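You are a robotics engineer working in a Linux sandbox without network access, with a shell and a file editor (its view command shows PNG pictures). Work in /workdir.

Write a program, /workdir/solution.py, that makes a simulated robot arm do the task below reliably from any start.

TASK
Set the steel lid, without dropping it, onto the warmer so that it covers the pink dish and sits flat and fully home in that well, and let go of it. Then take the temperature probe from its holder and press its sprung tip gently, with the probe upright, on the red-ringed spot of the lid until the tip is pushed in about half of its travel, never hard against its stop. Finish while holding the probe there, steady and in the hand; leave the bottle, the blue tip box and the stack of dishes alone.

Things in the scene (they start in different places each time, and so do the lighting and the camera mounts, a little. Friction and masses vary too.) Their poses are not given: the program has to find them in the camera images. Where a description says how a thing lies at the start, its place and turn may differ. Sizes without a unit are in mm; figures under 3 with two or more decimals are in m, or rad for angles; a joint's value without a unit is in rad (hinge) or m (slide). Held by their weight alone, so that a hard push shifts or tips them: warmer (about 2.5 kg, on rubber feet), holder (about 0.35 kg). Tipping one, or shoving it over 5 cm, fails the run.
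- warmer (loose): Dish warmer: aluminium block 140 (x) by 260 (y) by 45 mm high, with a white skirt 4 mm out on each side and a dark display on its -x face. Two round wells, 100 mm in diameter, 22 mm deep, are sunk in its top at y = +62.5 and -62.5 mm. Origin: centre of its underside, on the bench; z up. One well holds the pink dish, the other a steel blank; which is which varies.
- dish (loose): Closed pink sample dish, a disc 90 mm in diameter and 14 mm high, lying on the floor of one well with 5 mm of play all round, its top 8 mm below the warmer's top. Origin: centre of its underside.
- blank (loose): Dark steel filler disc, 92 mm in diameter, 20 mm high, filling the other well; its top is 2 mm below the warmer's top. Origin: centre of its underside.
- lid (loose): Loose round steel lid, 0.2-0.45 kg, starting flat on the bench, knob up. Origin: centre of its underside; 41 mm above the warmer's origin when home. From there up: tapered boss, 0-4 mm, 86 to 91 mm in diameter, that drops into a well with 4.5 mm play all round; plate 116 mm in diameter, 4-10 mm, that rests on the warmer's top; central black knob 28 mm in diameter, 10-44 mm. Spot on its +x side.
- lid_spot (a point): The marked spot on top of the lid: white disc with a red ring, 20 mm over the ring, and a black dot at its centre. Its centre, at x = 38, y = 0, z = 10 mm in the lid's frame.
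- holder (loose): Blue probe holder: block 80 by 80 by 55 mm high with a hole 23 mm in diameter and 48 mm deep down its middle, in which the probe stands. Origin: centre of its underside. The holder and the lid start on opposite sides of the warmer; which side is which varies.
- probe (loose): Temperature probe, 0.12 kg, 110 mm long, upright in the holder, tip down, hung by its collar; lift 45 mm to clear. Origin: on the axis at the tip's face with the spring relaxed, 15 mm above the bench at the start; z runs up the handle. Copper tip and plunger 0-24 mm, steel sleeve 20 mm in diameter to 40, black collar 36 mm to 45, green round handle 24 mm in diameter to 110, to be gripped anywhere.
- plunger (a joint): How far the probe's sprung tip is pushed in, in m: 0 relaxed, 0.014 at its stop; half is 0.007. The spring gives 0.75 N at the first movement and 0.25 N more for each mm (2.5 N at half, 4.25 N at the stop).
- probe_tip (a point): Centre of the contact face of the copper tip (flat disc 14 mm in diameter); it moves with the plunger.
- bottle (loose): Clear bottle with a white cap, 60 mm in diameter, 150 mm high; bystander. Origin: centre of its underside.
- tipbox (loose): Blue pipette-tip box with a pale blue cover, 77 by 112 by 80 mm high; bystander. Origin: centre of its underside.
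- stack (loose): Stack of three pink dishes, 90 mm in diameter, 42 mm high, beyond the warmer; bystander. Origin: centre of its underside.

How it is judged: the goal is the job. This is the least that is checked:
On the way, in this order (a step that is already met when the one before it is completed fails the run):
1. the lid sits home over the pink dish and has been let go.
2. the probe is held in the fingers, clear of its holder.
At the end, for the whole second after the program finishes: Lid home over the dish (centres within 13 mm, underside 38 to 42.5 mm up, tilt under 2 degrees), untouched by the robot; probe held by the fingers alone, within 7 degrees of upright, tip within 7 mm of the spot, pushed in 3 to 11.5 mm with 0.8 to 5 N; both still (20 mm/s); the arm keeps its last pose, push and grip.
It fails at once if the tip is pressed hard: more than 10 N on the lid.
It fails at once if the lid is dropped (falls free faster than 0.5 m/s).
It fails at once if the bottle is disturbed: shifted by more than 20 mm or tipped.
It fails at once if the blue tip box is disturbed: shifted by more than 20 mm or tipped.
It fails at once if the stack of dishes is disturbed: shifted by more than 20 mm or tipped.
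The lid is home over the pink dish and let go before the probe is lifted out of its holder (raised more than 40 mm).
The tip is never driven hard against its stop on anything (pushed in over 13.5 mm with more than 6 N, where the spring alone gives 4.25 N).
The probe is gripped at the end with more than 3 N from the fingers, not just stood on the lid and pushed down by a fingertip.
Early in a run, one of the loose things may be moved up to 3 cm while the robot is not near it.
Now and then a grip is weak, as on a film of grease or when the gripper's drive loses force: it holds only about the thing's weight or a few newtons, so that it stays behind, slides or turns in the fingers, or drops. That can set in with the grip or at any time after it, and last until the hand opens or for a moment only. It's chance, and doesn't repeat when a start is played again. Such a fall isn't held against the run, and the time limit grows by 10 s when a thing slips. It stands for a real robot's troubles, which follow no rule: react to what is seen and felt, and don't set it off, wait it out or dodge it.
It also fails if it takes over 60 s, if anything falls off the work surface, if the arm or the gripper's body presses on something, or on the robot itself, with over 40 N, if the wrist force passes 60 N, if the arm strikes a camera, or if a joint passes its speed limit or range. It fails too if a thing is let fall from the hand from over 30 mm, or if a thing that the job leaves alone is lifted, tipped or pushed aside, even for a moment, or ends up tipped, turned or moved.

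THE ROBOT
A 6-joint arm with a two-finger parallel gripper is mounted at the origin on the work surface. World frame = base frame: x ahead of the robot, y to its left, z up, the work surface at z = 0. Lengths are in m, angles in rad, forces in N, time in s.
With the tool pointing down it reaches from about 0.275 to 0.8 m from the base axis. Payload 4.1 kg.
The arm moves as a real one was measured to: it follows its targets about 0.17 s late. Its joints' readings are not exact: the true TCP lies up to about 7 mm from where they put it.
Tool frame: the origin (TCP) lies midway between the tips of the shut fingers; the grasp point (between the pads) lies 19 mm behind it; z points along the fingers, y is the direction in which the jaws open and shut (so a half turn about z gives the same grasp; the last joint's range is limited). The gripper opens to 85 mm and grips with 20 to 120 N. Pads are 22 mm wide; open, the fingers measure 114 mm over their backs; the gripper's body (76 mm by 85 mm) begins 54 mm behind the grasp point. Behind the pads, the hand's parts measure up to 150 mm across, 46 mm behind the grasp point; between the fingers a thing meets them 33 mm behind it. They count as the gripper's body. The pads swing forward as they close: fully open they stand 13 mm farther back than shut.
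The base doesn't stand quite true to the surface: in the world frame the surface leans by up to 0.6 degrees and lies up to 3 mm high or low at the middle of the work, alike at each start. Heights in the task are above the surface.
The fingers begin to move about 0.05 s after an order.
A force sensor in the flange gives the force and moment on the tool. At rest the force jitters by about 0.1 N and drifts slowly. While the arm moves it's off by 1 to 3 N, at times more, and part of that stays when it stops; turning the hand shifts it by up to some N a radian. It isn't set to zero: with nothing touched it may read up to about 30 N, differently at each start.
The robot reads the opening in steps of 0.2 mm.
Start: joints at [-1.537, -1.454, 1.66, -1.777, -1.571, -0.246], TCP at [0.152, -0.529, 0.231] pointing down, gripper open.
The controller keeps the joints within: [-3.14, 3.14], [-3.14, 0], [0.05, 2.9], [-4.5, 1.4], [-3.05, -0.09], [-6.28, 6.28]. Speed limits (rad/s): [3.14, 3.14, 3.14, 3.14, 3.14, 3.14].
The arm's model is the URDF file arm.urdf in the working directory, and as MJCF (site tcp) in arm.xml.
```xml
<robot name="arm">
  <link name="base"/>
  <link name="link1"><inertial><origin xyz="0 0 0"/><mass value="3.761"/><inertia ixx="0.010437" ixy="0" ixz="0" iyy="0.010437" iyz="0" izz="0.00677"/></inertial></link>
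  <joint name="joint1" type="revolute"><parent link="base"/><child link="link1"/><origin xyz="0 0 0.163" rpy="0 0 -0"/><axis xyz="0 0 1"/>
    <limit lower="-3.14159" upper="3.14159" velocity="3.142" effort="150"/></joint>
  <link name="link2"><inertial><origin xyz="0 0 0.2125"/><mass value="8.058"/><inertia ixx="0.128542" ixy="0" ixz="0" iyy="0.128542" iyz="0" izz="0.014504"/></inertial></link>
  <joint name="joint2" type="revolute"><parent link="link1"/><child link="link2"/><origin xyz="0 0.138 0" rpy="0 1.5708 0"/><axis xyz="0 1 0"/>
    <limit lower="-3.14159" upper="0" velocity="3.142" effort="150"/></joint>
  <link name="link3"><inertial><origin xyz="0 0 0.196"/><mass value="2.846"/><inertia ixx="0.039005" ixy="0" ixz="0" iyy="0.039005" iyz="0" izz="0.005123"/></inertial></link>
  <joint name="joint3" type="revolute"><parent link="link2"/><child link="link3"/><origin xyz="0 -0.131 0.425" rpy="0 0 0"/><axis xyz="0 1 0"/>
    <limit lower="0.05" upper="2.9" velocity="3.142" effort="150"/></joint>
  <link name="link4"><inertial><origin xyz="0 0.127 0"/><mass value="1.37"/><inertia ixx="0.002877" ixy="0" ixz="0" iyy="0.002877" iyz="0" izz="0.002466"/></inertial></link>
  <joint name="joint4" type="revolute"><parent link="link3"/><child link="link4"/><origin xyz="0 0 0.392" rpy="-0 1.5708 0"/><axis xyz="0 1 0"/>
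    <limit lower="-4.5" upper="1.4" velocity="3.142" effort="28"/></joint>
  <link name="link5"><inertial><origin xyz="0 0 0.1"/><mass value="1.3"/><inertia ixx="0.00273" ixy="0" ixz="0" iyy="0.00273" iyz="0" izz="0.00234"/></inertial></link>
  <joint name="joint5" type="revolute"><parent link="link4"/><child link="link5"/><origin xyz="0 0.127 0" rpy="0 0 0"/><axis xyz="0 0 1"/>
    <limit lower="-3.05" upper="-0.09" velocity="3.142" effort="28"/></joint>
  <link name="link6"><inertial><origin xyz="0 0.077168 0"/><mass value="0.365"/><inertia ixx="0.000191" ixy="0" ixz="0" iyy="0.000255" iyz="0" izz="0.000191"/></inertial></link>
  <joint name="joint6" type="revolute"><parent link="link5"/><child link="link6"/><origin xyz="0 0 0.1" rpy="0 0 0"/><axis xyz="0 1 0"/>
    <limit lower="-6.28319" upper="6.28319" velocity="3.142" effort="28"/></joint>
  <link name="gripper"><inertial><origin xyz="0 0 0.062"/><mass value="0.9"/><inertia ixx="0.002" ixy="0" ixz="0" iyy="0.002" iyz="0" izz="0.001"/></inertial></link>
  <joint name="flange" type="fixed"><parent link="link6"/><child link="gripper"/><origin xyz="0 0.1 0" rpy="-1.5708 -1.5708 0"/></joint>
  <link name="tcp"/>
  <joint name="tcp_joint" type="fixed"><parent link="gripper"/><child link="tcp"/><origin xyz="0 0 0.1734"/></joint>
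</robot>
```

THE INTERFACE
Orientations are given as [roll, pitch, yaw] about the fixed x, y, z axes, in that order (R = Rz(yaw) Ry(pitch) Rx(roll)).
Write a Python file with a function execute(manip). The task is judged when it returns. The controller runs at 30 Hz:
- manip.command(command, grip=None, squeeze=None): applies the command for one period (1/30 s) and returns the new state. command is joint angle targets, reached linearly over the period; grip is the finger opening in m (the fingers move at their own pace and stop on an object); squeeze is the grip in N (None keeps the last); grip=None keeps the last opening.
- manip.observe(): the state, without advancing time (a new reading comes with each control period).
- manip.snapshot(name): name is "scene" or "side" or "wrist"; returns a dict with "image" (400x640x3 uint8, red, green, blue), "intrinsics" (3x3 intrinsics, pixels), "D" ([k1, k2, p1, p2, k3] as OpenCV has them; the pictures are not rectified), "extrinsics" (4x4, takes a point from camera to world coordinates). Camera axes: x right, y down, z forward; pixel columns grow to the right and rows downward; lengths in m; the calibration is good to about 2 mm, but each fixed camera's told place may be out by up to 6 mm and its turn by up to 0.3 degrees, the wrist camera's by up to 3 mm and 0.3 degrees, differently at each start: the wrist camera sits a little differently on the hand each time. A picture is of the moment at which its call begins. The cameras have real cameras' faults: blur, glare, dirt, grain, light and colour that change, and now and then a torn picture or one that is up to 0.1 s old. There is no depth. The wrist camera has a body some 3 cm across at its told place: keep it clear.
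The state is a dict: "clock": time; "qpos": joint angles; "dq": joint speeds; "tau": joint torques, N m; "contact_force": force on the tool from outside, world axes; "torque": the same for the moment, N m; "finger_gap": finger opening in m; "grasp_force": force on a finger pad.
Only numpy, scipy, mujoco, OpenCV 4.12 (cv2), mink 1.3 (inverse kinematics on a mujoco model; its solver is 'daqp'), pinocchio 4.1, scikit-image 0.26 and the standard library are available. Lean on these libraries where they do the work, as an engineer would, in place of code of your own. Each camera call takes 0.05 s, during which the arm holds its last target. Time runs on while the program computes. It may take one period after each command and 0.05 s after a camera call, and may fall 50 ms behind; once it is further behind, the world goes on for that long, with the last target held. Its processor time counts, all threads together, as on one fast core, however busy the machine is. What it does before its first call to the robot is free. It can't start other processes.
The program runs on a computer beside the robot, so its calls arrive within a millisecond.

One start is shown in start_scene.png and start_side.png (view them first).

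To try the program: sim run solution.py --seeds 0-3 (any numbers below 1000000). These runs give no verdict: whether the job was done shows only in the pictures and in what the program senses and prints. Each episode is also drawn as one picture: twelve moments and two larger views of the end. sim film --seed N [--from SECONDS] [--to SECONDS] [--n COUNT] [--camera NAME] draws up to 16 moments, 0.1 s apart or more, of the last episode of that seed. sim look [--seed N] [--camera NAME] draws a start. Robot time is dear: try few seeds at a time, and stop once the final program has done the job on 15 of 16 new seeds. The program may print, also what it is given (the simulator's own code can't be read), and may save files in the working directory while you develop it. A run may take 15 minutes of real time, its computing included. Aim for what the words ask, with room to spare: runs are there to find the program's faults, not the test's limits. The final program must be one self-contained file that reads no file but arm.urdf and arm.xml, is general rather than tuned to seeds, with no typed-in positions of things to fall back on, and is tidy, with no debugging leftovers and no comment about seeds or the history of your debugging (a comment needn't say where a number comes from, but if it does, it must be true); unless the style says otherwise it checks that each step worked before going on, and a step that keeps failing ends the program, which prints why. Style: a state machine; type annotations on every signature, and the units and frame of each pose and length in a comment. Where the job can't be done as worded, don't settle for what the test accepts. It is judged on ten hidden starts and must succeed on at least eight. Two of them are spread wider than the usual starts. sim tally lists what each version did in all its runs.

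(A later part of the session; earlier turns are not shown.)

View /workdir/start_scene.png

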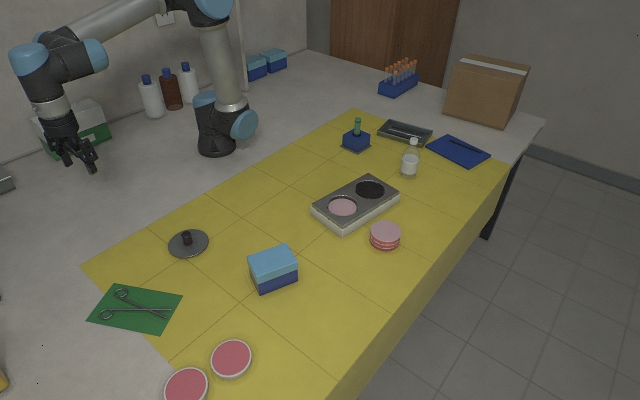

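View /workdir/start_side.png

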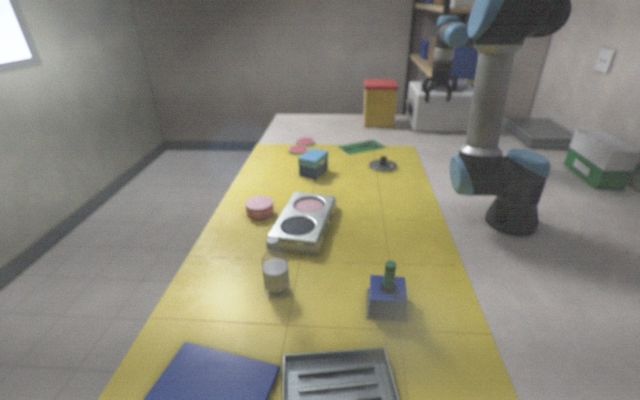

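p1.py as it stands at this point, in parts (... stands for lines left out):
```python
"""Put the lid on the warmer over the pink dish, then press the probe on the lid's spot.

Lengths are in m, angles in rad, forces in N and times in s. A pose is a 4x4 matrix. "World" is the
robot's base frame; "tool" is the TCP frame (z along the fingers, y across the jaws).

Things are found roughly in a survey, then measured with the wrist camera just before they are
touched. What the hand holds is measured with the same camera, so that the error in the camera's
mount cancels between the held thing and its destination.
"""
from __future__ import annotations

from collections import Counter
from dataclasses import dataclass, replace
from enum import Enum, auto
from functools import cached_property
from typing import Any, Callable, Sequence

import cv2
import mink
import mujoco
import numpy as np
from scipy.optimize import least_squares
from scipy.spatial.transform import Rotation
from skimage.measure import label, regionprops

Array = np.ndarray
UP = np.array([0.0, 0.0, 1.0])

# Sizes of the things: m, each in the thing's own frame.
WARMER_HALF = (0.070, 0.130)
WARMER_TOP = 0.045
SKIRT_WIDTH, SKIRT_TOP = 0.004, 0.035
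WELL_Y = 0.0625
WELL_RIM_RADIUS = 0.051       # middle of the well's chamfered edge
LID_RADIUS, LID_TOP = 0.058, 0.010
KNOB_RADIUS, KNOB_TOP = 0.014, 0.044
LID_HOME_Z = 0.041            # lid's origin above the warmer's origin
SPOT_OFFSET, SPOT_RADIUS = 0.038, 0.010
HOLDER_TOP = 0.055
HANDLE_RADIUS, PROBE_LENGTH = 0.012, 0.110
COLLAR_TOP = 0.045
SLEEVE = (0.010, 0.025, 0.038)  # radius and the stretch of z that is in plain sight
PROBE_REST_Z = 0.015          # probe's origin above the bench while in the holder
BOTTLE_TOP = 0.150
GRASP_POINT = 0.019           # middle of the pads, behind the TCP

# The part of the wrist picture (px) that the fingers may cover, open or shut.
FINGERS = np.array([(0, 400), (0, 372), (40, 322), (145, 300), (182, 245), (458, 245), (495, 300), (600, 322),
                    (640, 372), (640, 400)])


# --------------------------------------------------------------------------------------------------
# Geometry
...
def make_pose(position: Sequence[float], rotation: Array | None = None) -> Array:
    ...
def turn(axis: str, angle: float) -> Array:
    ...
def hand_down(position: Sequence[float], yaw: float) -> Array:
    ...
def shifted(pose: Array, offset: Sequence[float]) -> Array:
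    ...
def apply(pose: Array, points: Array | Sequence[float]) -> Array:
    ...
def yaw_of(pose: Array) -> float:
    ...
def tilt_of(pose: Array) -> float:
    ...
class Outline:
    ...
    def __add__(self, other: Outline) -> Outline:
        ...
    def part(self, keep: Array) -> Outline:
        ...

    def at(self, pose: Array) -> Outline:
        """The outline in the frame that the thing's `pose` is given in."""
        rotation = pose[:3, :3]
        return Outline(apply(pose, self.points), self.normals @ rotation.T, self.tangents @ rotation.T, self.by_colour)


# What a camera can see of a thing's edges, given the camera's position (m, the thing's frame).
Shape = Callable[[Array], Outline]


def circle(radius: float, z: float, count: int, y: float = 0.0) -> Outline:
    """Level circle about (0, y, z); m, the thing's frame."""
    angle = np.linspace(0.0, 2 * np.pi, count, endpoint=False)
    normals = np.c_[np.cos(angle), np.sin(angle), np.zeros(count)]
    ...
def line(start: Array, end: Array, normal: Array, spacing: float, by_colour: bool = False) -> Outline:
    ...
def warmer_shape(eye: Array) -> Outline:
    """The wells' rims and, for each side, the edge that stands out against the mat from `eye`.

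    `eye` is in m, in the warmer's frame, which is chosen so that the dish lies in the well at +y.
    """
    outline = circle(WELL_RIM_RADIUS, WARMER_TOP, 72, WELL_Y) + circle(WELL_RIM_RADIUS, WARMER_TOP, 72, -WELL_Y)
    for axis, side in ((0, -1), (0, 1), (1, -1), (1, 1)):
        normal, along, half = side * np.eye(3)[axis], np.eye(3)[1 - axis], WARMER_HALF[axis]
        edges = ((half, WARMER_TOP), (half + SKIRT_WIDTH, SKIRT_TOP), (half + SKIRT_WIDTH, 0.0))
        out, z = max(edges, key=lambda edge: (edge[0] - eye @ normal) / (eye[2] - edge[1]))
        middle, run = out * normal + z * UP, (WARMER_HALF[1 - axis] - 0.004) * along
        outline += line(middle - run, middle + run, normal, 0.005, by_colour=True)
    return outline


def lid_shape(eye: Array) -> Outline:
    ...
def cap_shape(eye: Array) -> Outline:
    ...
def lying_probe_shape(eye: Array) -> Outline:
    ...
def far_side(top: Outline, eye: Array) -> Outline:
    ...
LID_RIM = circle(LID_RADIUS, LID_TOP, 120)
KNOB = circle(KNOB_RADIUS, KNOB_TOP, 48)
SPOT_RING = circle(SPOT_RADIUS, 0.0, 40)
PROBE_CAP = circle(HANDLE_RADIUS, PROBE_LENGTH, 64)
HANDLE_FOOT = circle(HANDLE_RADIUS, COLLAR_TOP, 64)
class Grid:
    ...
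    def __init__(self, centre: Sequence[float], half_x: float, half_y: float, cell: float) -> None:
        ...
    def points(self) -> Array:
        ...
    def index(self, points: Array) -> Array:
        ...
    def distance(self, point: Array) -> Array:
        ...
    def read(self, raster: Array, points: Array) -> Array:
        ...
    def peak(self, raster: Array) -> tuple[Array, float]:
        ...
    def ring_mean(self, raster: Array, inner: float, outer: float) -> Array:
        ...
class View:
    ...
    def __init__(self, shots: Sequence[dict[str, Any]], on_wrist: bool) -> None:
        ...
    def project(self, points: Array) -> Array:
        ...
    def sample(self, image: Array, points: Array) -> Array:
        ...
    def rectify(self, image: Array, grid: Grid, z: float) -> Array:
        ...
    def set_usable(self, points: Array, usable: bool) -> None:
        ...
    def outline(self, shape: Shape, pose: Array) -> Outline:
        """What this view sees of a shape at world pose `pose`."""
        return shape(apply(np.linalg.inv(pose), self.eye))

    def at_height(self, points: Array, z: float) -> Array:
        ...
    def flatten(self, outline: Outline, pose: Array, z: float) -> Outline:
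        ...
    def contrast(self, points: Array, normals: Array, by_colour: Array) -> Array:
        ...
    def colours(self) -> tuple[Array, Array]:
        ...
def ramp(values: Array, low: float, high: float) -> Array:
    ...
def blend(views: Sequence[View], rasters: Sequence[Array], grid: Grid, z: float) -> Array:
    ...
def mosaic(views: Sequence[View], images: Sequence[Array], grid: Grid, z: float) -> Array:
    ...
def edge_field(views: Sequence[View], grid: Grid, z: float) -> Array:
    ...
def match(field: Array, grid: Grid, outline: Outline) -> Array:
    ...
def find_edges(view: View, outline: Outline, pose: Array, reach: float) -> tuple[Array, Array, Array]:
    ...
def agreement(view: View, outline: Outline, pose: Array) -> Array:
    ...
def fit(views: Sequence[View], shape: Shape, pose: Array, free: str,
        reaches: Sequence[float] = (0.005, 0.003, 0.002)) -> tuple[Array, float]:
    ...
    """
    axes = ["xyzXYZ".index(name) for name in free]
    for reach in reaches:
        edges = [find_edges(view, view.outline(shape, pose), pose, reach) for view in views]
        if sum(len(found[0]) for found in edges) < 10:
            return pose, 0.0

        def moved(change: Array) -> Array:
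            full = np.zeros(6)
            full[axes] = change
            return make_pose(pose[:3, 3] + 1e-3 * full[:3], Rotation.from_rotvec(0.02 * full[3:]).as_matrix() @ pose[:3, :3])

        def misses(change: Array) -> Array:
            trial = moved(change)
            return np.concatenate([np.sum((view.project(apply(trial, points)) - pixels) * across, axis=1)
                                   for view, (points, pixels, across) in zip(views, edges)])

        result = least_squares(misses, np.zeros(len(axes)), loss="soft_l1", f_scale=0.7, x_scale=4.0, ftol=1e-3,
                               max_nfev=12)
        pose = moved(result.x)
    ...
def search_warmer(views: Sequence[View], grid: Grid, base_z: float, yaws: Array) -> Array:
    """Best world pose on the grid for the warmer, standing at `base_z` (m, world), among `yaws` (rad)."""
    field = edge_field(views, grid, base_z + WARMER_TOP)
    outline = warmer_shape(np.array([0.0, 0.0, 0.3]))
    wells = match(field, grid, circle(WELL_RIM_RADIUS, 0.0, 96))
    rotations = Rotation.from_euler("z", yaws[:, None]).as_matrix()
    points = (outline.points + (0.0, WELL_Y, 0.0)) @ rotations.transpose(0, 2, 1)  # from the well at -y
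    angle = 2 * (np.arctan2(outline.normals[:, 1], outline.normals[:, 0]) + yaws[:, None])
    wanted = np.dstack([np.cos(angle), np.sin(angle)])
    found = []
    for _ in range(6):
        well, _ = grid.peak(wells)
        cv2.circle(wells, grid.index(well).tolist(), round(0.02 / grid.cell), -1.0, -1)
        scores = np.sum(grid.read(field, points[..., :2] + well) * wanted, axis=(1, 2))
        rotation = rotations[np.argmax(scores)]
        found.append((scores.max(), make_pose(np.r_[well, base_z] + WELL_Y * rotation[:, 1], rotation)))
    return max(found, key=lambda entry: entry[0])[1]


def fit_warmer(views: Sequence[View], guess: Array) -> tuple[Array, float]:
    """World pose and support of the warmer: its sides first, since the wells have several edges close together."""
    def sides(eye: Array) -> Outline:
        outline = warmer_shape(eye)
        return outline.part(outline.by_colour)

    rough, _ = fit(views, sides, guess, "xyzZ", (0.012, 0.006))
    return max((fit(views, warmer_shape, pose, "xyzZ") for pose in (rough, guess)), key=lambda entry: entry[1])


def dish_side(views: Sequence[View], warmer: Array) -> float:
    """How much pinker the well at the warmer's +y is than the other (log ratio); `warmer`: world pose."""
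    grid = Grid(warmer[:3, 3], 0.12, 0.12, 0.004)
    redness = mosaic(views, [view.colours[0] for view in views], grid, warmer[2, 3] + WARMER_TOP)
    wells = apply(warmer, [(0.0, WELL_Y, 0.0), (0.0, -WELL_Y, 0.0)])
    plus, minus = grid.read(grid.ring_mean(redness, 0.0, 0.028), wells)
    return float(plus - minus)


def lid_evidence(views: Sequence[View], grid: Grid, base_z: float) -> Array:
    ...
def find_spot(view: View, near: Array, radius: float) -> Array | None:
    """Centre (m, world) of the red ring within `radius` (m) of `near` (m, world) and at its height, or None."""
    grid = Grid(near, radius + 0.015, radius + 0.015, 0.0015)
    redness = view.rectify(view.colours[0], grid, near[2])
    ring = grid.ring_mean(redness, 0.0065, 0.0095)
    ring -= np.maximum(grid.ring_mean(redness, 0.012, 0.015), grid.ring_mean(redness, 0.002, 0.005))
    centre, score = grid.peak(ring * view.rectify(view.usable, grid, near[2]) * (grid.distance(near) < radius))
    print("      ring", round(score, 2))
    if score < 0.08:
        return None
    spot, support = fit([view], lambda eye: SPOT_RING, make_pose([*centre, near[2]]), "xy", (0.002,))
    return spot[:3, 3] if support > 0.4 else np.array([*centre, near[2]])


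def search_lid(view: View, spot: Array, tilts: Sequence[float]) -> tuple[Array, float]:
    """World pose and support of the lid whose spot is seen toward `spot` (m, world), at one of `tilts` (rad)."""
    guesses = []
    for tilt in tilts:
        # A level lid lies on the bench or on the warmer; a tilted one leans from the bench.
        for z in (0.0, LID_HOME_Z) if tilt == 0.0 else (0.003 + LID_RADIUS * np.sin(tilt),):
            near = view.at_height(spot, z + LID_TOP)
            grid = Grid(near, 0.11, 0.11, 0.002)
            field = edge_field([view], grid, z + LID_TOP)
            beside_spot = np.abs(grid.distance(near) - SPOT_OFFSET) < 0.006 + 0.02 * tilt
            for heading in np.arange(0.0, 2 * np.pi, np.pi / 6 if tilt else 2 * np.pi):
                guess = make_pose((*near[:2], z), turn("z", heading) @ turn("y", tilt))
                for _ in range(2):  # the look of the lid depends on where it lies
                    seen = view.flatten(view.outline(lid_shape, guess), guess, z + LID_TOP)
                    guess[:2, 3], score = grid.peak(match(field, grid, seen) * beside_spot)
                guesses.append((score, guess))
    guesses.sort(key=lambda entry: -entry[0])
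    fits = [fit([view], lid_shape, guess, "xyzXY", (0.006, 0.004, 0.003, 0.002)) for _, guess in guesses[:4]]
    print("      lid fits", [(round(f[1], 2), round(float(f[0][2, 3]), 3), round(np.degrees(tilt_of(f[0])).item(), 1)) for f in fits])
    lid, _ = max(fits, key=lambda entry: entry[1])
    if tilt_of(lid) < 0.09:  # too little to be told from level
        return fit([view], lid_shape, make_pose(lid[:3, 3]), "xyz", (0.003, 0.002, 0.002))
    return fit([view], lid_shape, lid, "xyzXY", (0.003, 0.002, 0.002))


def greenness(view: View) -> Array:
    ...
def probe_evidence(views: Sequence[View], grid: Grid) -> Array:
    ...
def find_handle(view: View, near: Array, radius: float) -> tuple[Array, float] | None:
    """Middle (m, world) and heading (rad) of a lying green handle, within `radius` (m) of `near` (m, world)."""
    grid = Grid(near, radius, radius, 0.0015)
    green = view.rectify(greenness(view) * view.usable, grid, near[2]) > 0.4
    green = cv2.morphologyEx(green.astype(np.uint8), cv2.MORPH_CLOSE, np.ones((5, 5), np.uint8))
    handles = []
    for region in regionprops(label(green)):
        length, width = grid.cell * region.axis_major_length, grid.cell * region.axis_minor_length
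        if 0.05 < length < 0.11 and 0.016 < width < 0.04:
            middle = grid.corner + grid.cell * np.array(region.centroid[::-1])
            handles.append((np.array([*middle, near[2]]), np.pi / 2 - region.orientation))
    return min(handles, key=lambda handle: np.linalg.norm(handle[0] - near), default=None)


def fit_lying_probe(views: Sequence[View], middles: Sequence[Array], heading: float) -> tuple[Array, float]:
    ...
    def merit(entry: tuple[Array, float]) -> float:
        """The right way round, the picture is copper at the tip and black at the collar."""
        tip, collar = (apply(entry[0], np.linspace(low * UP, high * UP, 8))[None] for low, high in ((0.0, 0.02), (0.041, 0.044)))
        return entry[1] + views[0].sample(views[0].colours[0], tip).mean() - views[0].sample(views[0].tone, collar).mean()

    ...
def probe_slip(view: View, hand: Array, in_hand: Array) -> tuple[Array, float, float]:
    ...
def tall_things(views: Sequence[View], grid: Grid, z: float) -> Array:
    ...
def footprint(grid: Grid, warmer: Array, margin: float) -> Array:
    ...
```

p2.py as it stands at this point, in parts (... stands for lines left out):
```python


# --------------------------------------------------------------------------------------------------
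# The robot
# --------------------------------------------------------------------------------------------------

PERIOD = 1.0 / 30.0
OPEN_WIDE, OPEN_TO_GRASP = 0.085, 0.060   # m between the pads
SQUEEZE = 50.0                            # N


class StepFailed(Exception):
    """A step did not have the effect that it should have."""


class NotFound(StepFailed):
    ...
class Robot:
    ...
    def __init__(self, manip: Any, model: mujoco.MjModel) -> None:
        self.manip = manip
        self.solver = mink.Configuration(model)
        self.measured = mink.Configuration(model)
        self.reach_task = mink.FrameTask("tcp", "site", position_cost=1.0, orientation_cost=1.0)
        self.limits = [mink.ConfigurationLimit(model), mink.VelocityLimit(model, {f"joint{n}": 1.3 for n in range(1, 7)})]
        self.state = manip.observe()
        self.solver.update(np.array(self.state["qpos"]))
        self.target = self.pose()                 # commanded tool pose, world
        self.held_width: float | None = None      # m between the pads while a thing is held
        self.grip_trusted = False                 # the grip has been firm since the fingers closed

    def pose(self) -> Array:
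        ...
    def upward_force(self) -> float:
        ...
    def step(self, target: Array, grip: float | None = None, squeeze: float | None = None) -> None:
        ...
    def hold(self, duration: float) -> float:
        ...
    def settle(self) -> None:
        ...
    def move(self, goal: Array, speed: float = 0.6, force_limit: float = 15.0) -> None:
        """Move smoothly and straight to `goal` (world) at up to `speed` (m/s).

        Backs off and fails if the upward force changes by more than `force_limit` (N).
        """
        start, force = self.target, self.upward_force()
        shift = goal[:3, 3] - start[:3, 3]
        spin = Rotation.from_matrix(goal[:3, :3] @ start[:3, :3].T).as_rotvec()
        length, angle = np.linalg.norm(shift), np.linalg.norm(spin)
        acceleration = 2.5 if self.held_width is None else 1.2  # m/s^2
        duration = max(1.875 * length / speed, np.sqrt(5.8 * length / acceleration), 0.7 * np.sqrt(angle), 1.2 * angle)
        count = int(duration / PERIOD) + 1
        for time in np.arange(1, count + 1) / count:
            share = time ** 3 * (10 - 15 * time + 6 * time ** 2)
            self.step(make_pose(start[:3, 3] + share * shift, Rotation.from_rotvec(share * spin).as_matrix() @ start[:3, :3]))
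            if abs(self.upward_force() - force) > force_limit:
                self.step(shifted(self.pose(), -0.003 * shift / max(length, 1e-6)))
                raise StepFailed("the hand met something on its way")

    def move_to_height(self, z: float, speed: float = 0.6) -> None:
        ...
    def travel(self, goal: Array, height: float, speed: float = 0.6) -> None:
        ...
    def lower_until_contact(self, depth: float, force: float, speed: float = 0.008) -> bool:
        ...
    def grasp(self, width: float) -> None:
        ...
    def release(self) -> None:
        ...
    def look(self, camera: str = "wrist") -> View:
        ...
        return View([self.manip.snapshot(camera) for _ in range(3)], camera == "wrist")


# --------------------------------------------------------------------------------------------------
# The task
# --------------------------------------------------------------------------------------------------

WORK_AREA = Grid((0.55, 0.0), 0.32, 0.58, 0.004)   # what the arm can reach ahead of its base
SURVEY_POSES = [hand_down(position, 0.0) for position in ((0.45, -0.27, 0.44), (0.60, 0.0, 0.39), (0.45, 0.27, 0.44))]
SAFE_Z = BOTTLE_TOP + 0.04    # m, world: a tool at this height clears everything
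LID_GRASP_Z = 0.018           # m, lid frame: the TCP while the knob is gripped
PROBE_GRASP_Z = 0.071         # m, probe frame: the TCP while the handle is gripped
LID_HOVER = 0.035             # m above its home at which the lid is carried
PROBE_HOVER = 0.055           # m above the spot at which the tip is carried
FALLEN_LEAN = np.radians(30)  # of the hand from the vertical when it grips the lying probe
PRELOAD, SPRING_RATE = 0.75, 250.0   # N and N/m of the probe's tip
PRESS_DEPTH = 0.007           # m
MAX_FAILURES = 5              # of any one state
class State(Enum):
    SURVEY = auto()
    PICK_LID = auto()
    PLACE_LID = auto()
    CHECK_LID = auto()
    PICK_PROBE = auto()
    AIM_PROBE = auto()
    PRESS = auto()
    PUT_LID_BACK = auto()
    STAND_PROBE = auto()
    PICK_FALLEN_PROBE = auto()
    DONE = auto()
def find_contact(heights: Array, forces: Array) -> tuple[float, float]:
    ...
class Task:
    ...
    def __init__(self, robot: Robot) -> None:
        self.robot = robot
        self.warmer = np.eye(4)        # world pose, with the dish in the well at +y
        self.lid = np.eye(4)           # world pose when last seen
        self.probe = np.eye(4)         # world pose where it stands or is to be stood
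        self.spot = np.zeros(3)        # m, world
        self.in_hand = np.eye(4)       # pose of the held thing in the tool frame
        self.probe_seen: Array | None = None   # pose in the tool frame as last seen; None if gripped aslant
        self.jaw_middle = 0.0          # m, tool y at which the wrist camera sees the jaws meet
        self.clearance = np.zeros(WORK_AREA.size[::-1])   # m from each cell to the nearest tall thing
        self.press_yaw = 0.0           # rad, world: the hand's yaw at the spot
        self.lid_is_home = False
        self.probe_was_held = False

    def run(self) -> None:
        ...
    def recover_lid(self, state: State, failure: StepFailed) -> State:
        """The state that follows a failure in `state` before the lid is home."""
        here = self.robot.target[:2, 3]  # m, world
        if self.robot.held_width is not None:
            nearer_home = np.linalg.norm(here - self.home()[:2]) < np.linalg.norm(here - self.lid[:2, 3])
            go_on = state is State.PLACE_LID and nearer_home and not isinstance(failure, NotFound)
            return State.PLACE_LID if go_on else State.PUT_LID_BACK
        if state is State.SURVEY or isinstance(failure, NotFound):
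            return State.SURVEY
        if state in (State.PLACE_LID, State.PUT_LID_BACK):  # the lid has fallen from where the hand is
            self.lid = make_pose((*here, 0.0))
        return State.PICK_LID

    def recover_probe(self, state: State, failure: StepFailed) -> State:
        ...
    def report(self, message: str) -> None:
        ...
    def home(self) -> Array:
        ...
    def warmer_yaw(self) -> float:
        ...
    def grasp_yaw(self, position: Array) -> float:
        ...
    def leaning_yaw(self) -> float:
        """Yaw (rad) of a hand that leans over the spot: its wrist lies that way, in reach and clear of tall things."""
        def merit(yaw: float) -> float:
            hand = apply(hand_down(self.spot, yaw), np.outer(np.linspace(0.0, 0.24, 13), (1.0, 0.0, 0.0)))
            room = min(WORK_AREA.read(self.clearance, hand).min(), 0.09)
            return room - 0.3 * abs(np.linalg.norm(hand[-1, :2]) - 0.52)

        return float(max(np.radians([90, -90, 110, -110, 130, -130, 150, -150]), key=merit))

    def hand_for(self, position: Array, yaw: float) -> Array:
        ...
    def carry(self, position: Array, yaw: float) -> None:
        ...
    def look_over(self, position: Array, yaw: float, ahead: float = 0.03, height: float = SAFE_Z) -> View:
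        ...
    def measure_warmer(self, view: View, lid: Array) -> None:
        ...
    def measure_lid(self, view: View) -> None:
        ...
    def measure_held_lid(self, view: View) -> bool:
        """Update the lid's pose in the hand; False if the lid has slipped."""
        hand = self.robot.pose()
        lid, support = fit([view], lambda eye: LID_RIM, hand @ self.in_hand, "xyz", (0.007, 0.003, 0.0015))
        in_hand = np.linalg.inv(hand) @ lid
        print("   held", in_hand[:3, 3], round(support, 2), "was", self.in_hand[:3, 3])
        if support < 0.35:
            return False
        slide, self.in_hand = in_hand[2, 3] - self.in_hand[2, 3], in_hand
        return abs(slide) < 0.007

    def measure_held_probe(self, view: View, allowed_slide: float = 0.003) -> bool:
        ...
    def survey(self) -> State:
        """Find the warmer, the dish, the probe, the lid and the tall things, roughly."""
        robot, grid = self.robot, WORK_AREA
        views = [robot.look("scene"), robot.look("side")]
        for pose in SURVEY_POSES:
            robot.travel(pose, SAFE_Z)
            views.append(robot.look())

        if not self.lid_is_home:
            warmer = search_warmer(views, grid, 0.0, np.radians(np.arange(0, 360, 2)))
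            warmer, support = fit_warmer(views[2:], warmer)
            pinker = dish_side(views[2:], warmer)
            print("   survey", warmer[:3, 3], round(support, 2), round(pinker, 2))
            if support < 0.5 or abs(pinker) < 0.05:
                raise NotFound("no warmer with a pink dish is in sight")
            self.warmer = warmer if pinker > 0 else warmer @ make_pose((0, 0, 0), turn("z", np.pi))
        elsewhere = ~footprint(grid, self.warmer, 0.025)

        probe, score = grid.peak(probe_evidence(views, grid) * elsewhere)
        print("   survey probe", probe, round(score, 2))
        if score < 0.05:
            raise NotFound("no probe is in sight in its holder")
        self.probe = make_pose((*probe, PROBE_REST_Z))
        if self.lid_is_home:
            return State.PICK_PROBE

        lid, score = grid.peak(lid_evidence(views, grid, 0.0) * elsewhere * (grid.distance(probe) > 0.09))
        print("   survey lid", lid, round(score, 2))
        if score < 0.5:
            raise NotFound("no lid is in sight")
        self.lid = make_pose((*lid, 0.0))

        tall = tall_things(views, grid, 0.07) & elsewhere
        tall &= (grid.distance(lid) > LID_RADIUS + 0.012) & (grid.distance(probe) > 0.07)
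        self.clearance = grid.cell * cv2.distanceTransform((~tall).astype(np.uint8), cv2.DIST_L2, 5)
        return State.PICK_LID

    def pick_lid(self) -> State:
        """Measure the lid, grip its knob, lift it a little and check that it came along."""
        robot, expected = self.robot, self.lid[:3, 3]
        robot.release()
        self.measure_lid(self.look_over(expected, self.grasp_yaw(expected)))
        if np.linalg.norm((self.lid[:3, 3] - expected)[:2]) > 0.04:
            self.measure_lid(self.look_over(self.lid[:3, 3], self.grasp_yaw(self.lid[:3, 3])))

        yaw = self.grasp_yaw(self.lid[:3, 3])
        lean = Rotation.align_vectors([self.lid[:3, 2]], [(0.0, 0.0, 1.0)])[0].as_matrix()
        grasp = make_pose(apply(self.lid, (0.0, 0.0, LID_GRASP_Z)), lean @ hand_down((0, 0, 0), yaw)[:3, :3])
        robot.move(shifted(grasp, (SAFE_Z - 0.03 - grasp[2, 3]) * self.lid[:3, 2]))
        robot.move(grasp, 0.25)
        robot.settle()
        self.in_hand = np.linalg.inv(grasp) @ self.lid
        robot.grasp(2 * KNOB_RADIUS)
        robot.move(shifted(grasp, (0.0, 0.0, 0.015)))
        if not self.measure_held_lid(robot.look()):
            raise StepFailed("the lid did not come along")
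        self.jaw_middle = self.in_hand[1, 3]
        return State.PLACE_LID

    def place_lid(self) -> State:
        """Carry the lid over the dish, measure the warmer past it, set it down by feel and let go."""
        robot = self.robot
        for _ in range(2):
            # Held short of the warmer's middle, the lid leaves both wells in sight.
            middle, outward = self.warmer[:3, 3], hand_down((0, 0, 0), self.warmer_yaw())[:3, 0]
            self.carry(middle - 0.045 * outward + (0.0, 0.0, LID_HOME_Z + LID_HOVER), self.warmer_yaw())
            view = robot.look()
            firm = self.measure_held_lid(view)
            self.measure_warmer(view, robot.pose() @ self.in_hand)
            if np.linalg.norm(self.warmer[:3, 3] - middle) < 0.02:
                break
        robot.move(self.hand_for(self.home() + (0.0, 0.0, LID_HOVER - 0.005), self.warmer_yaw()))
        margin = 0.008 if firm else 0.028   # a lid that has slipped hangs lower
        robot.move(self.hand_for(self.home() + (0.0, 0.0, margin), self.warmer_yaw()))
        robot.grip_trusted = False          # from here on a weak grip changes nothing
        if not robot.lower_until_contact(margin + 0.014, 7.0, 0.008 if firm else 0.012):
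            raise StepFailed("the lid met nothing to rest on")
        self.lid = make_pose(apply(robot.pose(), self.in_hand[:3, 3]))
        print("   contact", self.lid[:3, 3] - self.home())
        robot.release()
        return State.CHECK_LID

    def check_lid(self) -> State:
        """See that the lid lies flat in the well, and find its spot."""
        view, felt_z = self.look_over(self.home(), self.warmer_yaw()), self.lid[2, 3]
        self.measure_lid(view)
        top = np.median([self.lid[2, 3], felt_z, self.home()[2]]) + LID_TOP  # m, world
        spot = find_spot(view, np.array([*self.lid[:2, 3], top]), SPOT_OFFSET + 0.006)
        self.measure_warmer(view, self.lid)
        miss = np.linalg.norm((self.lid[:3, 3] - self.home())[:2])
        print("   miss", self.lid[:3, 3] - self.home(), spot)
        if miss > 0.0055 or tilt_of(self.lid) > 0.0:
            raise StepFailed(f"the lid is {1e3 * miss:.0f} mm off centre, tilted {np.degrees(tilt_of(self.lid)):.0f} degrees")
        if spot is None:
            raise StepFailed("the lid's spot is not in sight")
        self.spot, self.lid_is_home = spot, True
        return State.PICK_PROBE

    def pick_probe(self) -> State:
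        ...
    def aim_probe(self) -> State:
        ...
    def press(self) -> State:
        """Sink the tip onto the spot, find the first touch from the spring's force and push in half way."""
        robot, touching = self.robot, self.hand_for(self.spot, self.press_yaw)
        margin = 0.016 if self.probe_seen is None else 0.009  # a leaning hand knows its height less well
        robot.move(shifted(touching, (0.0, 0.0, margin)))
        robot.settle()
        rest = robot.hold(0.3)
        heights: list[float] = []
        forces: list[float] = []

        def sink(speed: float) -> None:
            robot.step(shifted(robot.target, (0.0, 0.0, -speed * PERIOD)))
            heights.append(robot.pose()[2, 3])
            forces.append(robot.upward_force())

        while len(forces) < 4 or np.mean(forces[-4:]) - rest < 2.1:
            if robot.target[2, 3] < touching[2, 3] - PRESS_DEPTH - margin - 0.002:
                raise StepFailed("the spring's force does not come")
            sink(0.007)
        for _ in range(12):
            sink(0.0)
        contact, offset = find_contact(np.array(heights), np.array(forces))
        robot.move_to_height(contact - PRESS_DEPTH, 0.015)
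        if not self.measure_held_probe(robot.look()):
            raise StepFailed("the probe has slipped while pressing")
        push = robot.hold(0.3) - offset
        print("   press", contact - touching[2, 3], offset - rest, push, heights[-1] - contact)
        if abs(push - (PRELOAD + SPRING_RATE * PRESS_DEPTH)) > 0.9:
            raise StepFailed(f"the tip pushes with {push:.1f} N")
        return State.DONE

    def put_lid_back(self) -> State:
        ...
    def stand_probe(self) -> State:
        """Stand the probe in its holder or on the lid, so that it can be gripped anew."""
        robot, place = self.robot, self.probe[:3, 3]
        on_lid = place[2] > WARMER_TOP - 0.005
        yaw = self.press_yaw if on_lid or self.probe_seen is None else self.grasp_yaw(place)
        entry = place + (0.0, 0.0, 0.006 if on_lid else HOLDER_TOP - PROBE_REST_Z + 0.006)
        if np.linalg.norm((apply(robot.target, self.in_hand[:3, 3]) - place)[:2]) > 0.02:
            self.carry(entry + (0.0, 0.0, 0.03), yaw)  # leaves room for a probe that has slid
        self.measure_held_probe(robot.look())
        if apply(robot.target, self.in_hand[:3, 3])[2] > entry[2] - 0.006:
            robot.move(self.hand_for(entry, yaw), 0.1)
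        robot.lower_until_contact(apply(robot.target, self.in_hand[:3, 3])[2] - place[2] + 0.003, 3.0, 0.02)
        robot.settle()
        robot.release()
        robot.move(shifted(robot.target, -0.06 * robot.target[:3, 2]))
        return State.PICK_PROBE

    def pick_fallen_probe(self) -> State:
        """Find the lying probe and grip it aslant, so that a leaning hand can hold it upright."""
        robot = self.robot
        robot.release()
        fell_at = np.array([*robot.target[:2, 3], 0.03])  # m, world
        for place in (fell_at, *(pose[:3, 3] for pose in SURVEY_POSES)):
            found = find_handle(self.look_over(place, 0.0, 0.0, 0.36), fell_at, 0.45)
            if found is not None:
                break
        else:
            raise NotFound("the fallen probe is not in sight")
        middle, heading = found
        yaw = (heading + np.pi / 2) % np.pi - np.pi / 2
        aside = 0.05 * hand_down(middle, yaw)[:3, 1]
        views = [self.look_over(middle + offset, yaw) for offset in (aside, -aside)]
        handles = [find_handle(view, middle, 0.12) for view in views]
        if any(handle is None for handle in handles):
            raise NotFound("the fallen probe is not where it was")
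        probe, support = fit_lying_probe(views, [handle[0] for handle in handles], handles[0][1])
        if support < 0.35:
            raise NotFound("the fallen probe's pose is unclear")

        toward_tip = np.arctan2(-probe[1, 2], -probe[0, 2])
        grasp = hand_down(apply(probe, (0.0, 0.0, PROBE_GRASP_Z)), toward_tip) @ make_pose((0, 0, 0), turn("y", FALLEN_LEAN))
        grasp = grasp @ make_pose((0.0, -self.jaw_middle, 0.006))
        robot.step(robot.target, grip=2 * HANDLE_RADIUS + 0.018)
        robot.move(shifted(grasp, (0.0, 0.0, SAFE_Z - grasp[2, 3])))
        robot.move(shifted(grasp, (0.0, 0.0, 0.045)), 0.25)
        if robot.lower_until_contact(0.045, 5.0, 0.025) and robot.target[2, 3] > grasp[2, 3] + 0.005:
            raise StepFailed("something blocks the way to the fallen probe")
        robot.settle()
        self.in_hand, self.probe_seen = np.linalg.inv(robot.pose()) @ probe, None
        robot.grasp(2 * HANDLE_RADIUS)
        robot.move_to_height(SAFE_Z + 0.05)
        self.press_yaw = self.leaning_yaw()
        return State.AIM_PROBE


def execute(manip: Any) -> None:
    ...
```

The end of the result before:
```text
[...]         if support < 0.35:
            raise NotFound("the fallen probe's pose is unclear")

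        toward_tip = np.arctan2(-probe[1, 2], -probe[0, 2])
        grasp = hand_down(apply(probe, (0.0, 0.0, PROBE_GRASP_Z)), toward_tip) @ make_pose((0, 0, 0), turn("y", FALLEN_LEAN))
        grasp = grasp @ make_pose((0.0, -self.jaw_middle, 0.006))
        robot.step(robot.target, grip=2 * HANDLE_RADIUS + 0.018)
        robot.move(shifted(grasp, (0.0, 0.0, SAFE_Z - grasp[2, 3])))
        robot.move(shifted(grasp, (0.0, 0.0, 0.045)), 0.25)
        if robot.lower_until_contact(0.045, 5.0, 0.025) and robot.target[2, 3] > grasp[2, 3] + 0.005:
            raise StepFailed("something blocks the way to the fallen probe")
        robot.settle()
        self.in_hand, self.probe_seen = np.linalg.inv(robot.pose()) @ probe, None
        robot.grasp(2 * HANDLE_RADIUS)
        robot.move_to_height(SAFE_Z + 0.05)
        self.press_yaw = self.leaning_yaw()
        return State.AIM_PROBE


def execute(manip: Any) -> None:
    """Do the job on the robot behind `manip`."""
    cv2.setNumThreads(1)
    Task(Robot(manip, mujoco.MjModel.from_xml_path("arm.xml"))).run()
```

```bash
cd /workdir; python3 - <<'E'
import re
s=open('p1.py').read()+open('p2.py').read()
def rep(a,b):
    global s
    assert a in s,a
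    s=s.replace(a,b)
s=re.sub(r'^ *print\("  .*\n','',s,flags=re.M)
rep('''(log ratio); `warmer`: world pose."""''','''(about 0.1 or -0.1); `warmer`: world pose."""''')
rep('''    redness = mosaic(views, [view.colours[0] for view in views], grid, warmer[2, 3] + WARMER_TOP)
''','''    # Weighted by brightness, so that a tint on the dark blank counts for little. Grey is less red than the mat.
    pink = [(view.colours[0] + 0.08) * view.tone[..., 1] for view in views]
    redness = mosaic(views, pink, grid, warmer[2, 3] + WARMER_TOP)
''')
rep("abs(pinker) < 0.05","abs(pinker) < 0.03")
rep('''                break
        robot.move(self.hand_for(self.home() + (0.0, 0.0, LID_HOVER - 0.005)''','''                break
        if dish_side([view], self.warmer) <= 0.0:
            raise NotFound("the pink dish is not in the well aimed at")
        robot.move(self.hand_for(self.home() + (0.0, 0.0, LID_HOVER - 0.005)''')
rep('''            return State.PLACE_LID if go_on else State.PUT_LID_BACK
''','''            self.after_put_back = State.SURVEY if isinstance(failure, NotFound) else State.PICK_LID
            return State.PLACE_LID if go_on else State.PUT_LID_BACK
''')
rep('''        robot.release()
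        return State.PICK_LID
''','''        robot.release()
        return self.after_put_back
''')
rep("        self.lid_is_home = False\n","        self.after_put_back = State.PICK_LID\n        self.lid_is_home = False\n")
rep('''        robot.lower_until_contact(apply(robot.target, self.in_hand[:3, 3])[2] - place[2] + 0.003, 3.0, 0.02)
''','''        depth = apply(robot.target, self.in_hand[:3, 3])[2] - place[2] + 0.003  # m still to sink
        if depth < 0.0:  # a spring left pressed would throw the probe up
            robot.move_to_height(robot.target[2, 3] - depth)
        robot.lower_until_contact(depth, 3.0, 0.02)
''')
rep("OPEN_WIDE, OPEN_TO_GRASP = 0.085, 0.060   # m between the pads\nSQUEEZE = 50.0                            # N","OPEN_TO_GRASP = 0.060   # m between the pads\nSQUEEZE = 50.0          # N")
rep("key=lambda entry: entry[1]","key=itemgetter(1)");rep("key=lambda entry: entry[0]","key=itemgetter(0)")
rep("guesses.sort(key=lambda entry: -entry[0])","guesses.sort(key=itemgetter(0), reverse=True)")
rep("from typing","from operator import itemgetter\nfrom typing")
rep('''        edges = ((half, WARMER_TOP), (half + SKIRT_WIDTH, SKIRT_TOP), (half + SKIRT_WIDTH, 0.0))
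        out, z = max(edges, key=lambda edge: (edge[0] - eye @ normal) / (eye[2] - edge[1]))
''','''        edges = np.array([(half, WARMER_TOP), (half + SKIRT_WIDTH, SKIRT_TOP), (half + SKIRT_WIDTH, 0.0)])
        out, z = edges[np.argmax((edges[:, 0] - eye @ normal) / (eye[2] - edges[:, 1]))]
''')
rep('''    return min(handles, key=lambda handle: np.linalg.norm(handle[0] - near), default=None)''','''    return handles[np.argmin([np.linalg.norm(middle - near) for middle, _ in handles])] if handles else None''')
rep("lambda eye: SPOT_RING","SPOT_RING");rep("lambda eye: LID_RIM","LID_RIM")
rep('''# What a camera can see of a thing's edges, given the camera's position (m, the thing's frame).
Shape = Callable[[Array], Outline]''','''# A thing's edges: fixed, or depending on the camera's position (m, the thing's frame).
Shape = Outline | Callable[[Array], Outline]''')
rep("        return shape(apply(np.linalg.inv(pose), self.eye))","        return shape if isinstance(shape, Outline) else shape(apply(np.linalg.inv(pose), self.eye))")
rep("from typing import Any, Callable, Sequence","from typing import Any")
rep("from collections import Counter\n","from collections import Counter\nfrom collections.abc import Callable, Sequence\n")
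rep("        self.spot, self.lid_is_home = spot, True\n","        self.report(f\"the lid is home, {1e3 * miss:.1f} mm off the well's centre\")\n        self.spot, self.lid_is_home = spot, True\n")
rep('''        return State.DONE
''','''        self.report(f"the tip is {1e3 * (contact - robot.pose()[2, 3]):.1f} mm in, with {push:.1f} N; it first touched "
                    f"{1e3 * (contact - touching[2, 3]):+.1f} mm from where the camera put the lid")
        return State.DONE
''')
rep("SKIRT_WIDTH, SKIRT_TOP = 0.004, 0.035\n","SKIRT_WIDTH, SKIRT_TOP = 0.004, 0.035  # the height is estimated from pictures\n")
rep("BOTTLE_TOP = 0.150\nGRASP_POINT = 0.019           # middle of the pads, behind the TCP\n","BOTTLE_TOP = 0.150\n\nGRASP_POINT = 0.019           # m from the TCP back to the middle of the pads\n")
rep('''        self.limits = [mink.ConfigurationLimit(model), mink.VelocityLimit(model, {f"joint{n}": 1.3 for n in range(1, 7)})]''','''        speeds = {f"joint{n}": 1.3 for n in range(1, 7)}  # rad/s, for each of the two solver steps in a period
        self.limits = [mink.ConfigurationLimit(model), mink.VelocityLimit(model, speeds)]''')
rep('''            self.step(make_pose(start[:3, 3] + share * shift, Rotation.from_rotvec(share * spin).as_matrix() @ start[:3, :3]))''','''            rotation = Rotation.from_rotvec(share * spin).as_matrix() @ start[:3, :3]
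            self.step(make_pose(start[:3, 3] + share * shift, rotation))''')
rep('''            return make_pose(pose[:3, 3] + 1e-3 * full[:3], Rotation.from_rotvec(0.02 * full[3:]).as_matrix() @ pose[:3, :3])''','''            rotation = Rotation.from_rotvec(0.02 * full[3:]).as_matrix() @ pose[:3, :3]
            return make_pose(pose[:3, 3] + 1e-3 * full[:3], rotation)''')
rep('''        def moved(change: Array) -> Array:
''','''        def moved(change: Array) -> Array:
            """The world pose after `change`, whose shifts are in mm and whose turns are in 0.02 rad."""
''')
rep('''        def misses(change: Array) -> Array:
''','''        def misses(change: Array) -> Array:
            """Distances (px) from the outline to the edges found, after `change`."""
''')
rep('''    def sides(eye: Array) -> Outline:
''','''    def sides(eye: Array) -> Outline:
        """The warmer's outline without the wells, seen from `eye` (m, warmer frame)."""
''')
rep('''        def merit(yaw: float) -> float:
''','''        def merit(yaw: float) -> float:
            """Room (m) beside the hand at `yaw` (rad), less a charge for a wrist far from mid-reach."""
''')
rep('''        def sink(speed: float) -> None:
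''','''        def sink(speed: float) -> None:
            """Sink for one period at `speed` (m/s) and note the tool's height (m, world) and the force (N)."""
''')
rep('''        tip, collar = (apply(entry[0], np.linspace(low * UP, high * UP, 8))[None] for low, high in ((0.0, 0.02), (0.041, 0.044)))
        return entry[1] + views[0].sample(views[0].colours[0], tip).mean() - views[0].sample(views[0].tone, collar).mean()
''','''        (pose, support), view = entry, views[0]
        tip = apply(pose, np.outer(np.linspace(0.0, 0.02, 8), UP))[None]
        collar = apply(pose, np.outer(np.linspace(0.041, 0.044, 4), UP))[None]
        return support + view.sample(view.colours[0], tip).mean() - view.sample(view.tone, collar).mean()
''')
rep('''            raise StepFailed(f"the lid is {1e3 * miss:.0f} mm off centre, tilted {np.degrees(tilt_of(self.lid)):.0f} degrees")''','''            raise StepFailed(f"the lid is {1e3 * miss:.0f} mm off centre "
                             f"and tilted {np.degrees(tilt_of(self.lid)):.0f} degrees")''')
rep('''        grasp = hand_down(apply(probe, (0.0, 0.0, PROBE_GRASP_Z)), toward_tip) @ make_pose((0, 0, 0), turn("y", FALLEN_LEAN))
        grasp = grasp @ make_pose((0.0, -self.jaw_middle, 0.006))''','''        grasp = (hand_down(apply(probe, (0.0, 0.0, PROBE_GRASP_Z)), toward_tip)
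                 @ make_pose((0, 0, 0), turn("y", FALLEN_LEAN)) @ make_pose((0.0, -self.jaw_middle, 0.006)))''')
rep("Lengths are in m, angles in rad, forces in N and times in s. A pose is a 4x4 matrix. \"World\" is the\nrobot's base frame;","Unless a comment says otherwise, lengths are in m, angles in rad, forces in N and times in s. A pose is\na 4x4 matrix. \"World\" is the robot's base frame;")
rep('''robot's base frame; "tool" is the TCP frame (z along the fingers, y across the jaws).''','''robot's base frame; "tool" is the TCP frame (z along the fingers, y\nacross the jaws).''')
rep("SURVEY_POSES = [","# World poses from which the wrist camera covers the work area.\nSURVEY_POSES = [")
rep("# what the arm can reach ahead of its base","# m, world: the bench ahead of the arm")
open('solution.py','w').write(s)
E
awk 'length>120{print FILENAME": "FNR}' solution.py; grep -n "lambda\|print" solution.py; wc -l solution.py
python3 - <<'E'
from solution import *
import pickle
o=[]
for r in range(1,26):
  P,L=pickle.load(open(f'd/r{r}.pk','rb'));P=P[:15]
  V=[View(P[i:i+3],P[i]['name']=='wrist') for i in range(0,len(P),3)]
  W,s=fit_warmer(V[2:],search_warmer(V,WORK_AREA,0,np.radians(np.arange(0,360,2))));o.append((round(s,2),round(dish_side(V[2:],W),2)))
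print(o)
E
mk(){ cat solution.py wrap.py > $1; echo "$2" >> $1; }
mk st4.py "
_pl=Task.place_lid;_first=[1]
def pl(self):
    if not _first: return _pl(self)
    _first.pop();out=hand_down((0,0,0),self.warmer_yaw())[:3,0]
    self.carry(self.warmer[:3,3]-.078*out+(0,0,.06),self.warmer_yaw());self.robot.settle();self.robot.release();self.robot.hold(.3);print('STAGED');raise StepFailed('staged')
Task.place_lid=pl
_ml=Task.measure_lid
def ml(self,v): _ml(self,v);print('   lid',self.lid[:3,3],np.degrees(tilt_of(self.lid)))
Task.measure_lid=ml"
mk st1.py "STAGE=lambda T,p: T.lid_is_home and np.linalg.norm(p[:2]-T.probe[:2,3])>.07"
sim run st4.py --seeds 21-22 | grep -v drawn; sim run st1.py --seeds 23-25 | grep -v drawn
```

```text
586:def footprint(grid: Grid, warmer: Array, margin: float) -> Array:
852:        print(f"{self.robot.state['clock']:5.1f} s  {message}")
972:        elsewhere = ~footprint(grid, self.warmer, 0.025)
1203 solution.py
[(0.9, 0.12), (0.87, -0.13), (0.87, -0.1), (0.88, -0.15), (0.92, -0.11), (0.9, -0.09), (0.9, -0.15), (0.9, -0.12), (0.86, 0.14), (0.88, -0.11), (0.88, -0.11), (0.88, 0.13), (0.91, -0.12), (0.9, 0.09), (0.9, 0.12), (0.89, -0.11), (0.88, -0.11), (0.91, -0.12), (0.9, 0.12), (0.9, 0.09), (0.89, -0.11), (0.9, -0.1), (0.78, -0.08), (0.9, 0.11), (0.91, 0.11)]
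seed 21: stopped at 19.12 s: the force at the wrist passed 60 N (19.12 s, 0.77 s of it while the program computed)
  peaks (forces smoothed over 0.04 s; joint_speed as a share of its limit): {'wrist_N': 62.4, 'joint_speed': 0.54}
  printed:
      0.0 s  SURVEY
      5.5 s  PICK_LID
       lid [ 0.4335  0.1978 -0.0016] 0.0
     10.5 s  PLACE_LID
    STAGED
     13.8 s  PLACE_LID failed: staged
     13.8 s  PICK_LID
       lid [ 0.6639  0.0203 -0.0031] 0.0
       lid [ 0.6497  0.0084 -0.0055] 0.0
    rec 26
seed 22: ran (48.47 s, 1.37 s of it while the program computed)
  peaks (forces smoothed over 0.04 s; joint_speed as a share of its limit): {'wrist_N': 8.68, 'joint_speed': 0.53}
  printed:
      0.0 s  SURVEY
      5.5 s  PICK_LID
       lid [ 0.5237 -0.4647  0.0015] 0.0
     11.7 s  PLACE_LID
    STAGED
     17.0 s  PLACE_LID failed: staged
     17.0 s  PICK_LID
     18.3 s  PICK_LID failed: the lid's red ring is not in sight
     18.3 s  SURVEY
     23.6 s  PICK_LID
       lid [ 0.4288  0.0086 -0.0016] 0.0
     28.6 s  PLACE_LID
     33.8 s  CHECK_LID
       lid [0.5802 0.0838 0.0397] 0.0
     35.1 s  the lid is home, 0.5 mm off the well's centre
     35.1 s  PICK_PROBE
     40.0 s  AIM_PROBE
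     42.5 s  PRESS
     47.2 s  the tip is 6.9 mm in, with 2.6 N; it first touched +1.2 mm from where the camera put the lid
     47.2 s  DONE
    rec 27
2 run
seed 23: ran (51.82 s, 1.02 s of it while the program computed)
  peaks (forces smoothed over 0.04 s; joint_speed as a share of its limit): {'wrist_N': 7.39, 'joint_speed': 0.56}
  printed:
      0.0 s  SURVEY
      5.4 s  PICK_LID
     11.2 s  PLACE_LID
     14.7 s  PLACE_LID failed: the grip has gone weak
     14.7 s  PLACE_LID
     19.2 s  CHECK_LID
     20.5 s  the lid is home, 0.3 mm off the well's centre
     20.5 s  PICK_PROBE
     25.7 s  AIM_PROBE
    STAGED 27.4083 [0.5191 0.312  0.1824]
     27.5 s  AIM_PROBE failed: the grip has gone weak
     27.5 s  STAND_PROBE
     27.9 s  STAND_PROBE failed: the thing has left the fingers
     27.9 s  PICK_FALLEN_PROBE
     41.4 s  AIM_PROBE
     44.5 s  PRESS
     50.5 s  the tip is 6.9 mm in, with 2.0 N; it first touched -3.1 mm from where the camera put the lid
     50.5 s  DONE
    rec 29
seed 24: ran (50.87 s, 1.38 s of it while the program computed)
  peaks (forces smoothed over 0.04 s; joint_speed as a share of its limit): {'wrist_N': 8.7, 'joint_speed': 0.36}
  printed:
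      0.0 s  SURVEY
      5.4 s  PICK_LID
     11.6 s  PLACE_LID
     18.5 s  CHECK_LID
     19.8 s  the lid is home, 0.8 mm off the well's centre
     19.8 s  PICK_PROBE
     24.6 s  PICK_PROBE failed: the probe did not come along
     24.6 s  STAND_PROBE
     26.6 s  PICK_PROBE
     31.1 s  PICK_PROBE failed: the probe did not come along
     31.1 s  STAND_PROBE
     32.8 s  PICK_PROBE
     37.3 s  PICK_PROBE failed: the probe did not come along
     37.3 s  STAND_PROBE
     39.2 s  PICK_PROBE
     43.7 s  PICK_PROBE failed: the probe did not come along
     43.7 s  STAND_PROBE
     45.7 s  PICK_PROBE
     49.6 s  PICK_PROBE failed: the grip has gone weak
     49.6 s  giving up: PICK_PROBE failed 5 times
    rec 30
seed 25: ran (51.63 s, 0.91 s of it while the program computed)
  peaks (forces smoothed over 0.04 s; joint_speed as a share of its limit): {'wrist_N': 9.46, 'joint_speed': 0.54}
  printed:
      0.0 s  SURVEY
      5.4 s  PICK_LID
     12.9 s  PLACE_LID
     20.5 s  CHECK_LID
     21.8 s  the lid is home, 0.9 mm off the well's centre
     21.8 s  PICK_PROBE
     26.7 s  AIM_PROBE
    STAGED 28.1833 [0.5545 0.208  0.177 ]
     28.2 s  AIM_PROBE failed: the grip has gone weak
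     28.2 s  STAND_PROBE
     28.7 s  STAND_PROBE failed: the thing has left the fingers
     28.7 s  PICK_FALLEN_PROBE
     42.7 s  AIM_PROBE
     45.1 s  PRESS
     50.3 s  the tip is 6.9 mm in, with 2.3 N; it first touched +1.3 mm from where the camera put the lid
     50.3 s  DONE
    rec 28
3 run
```

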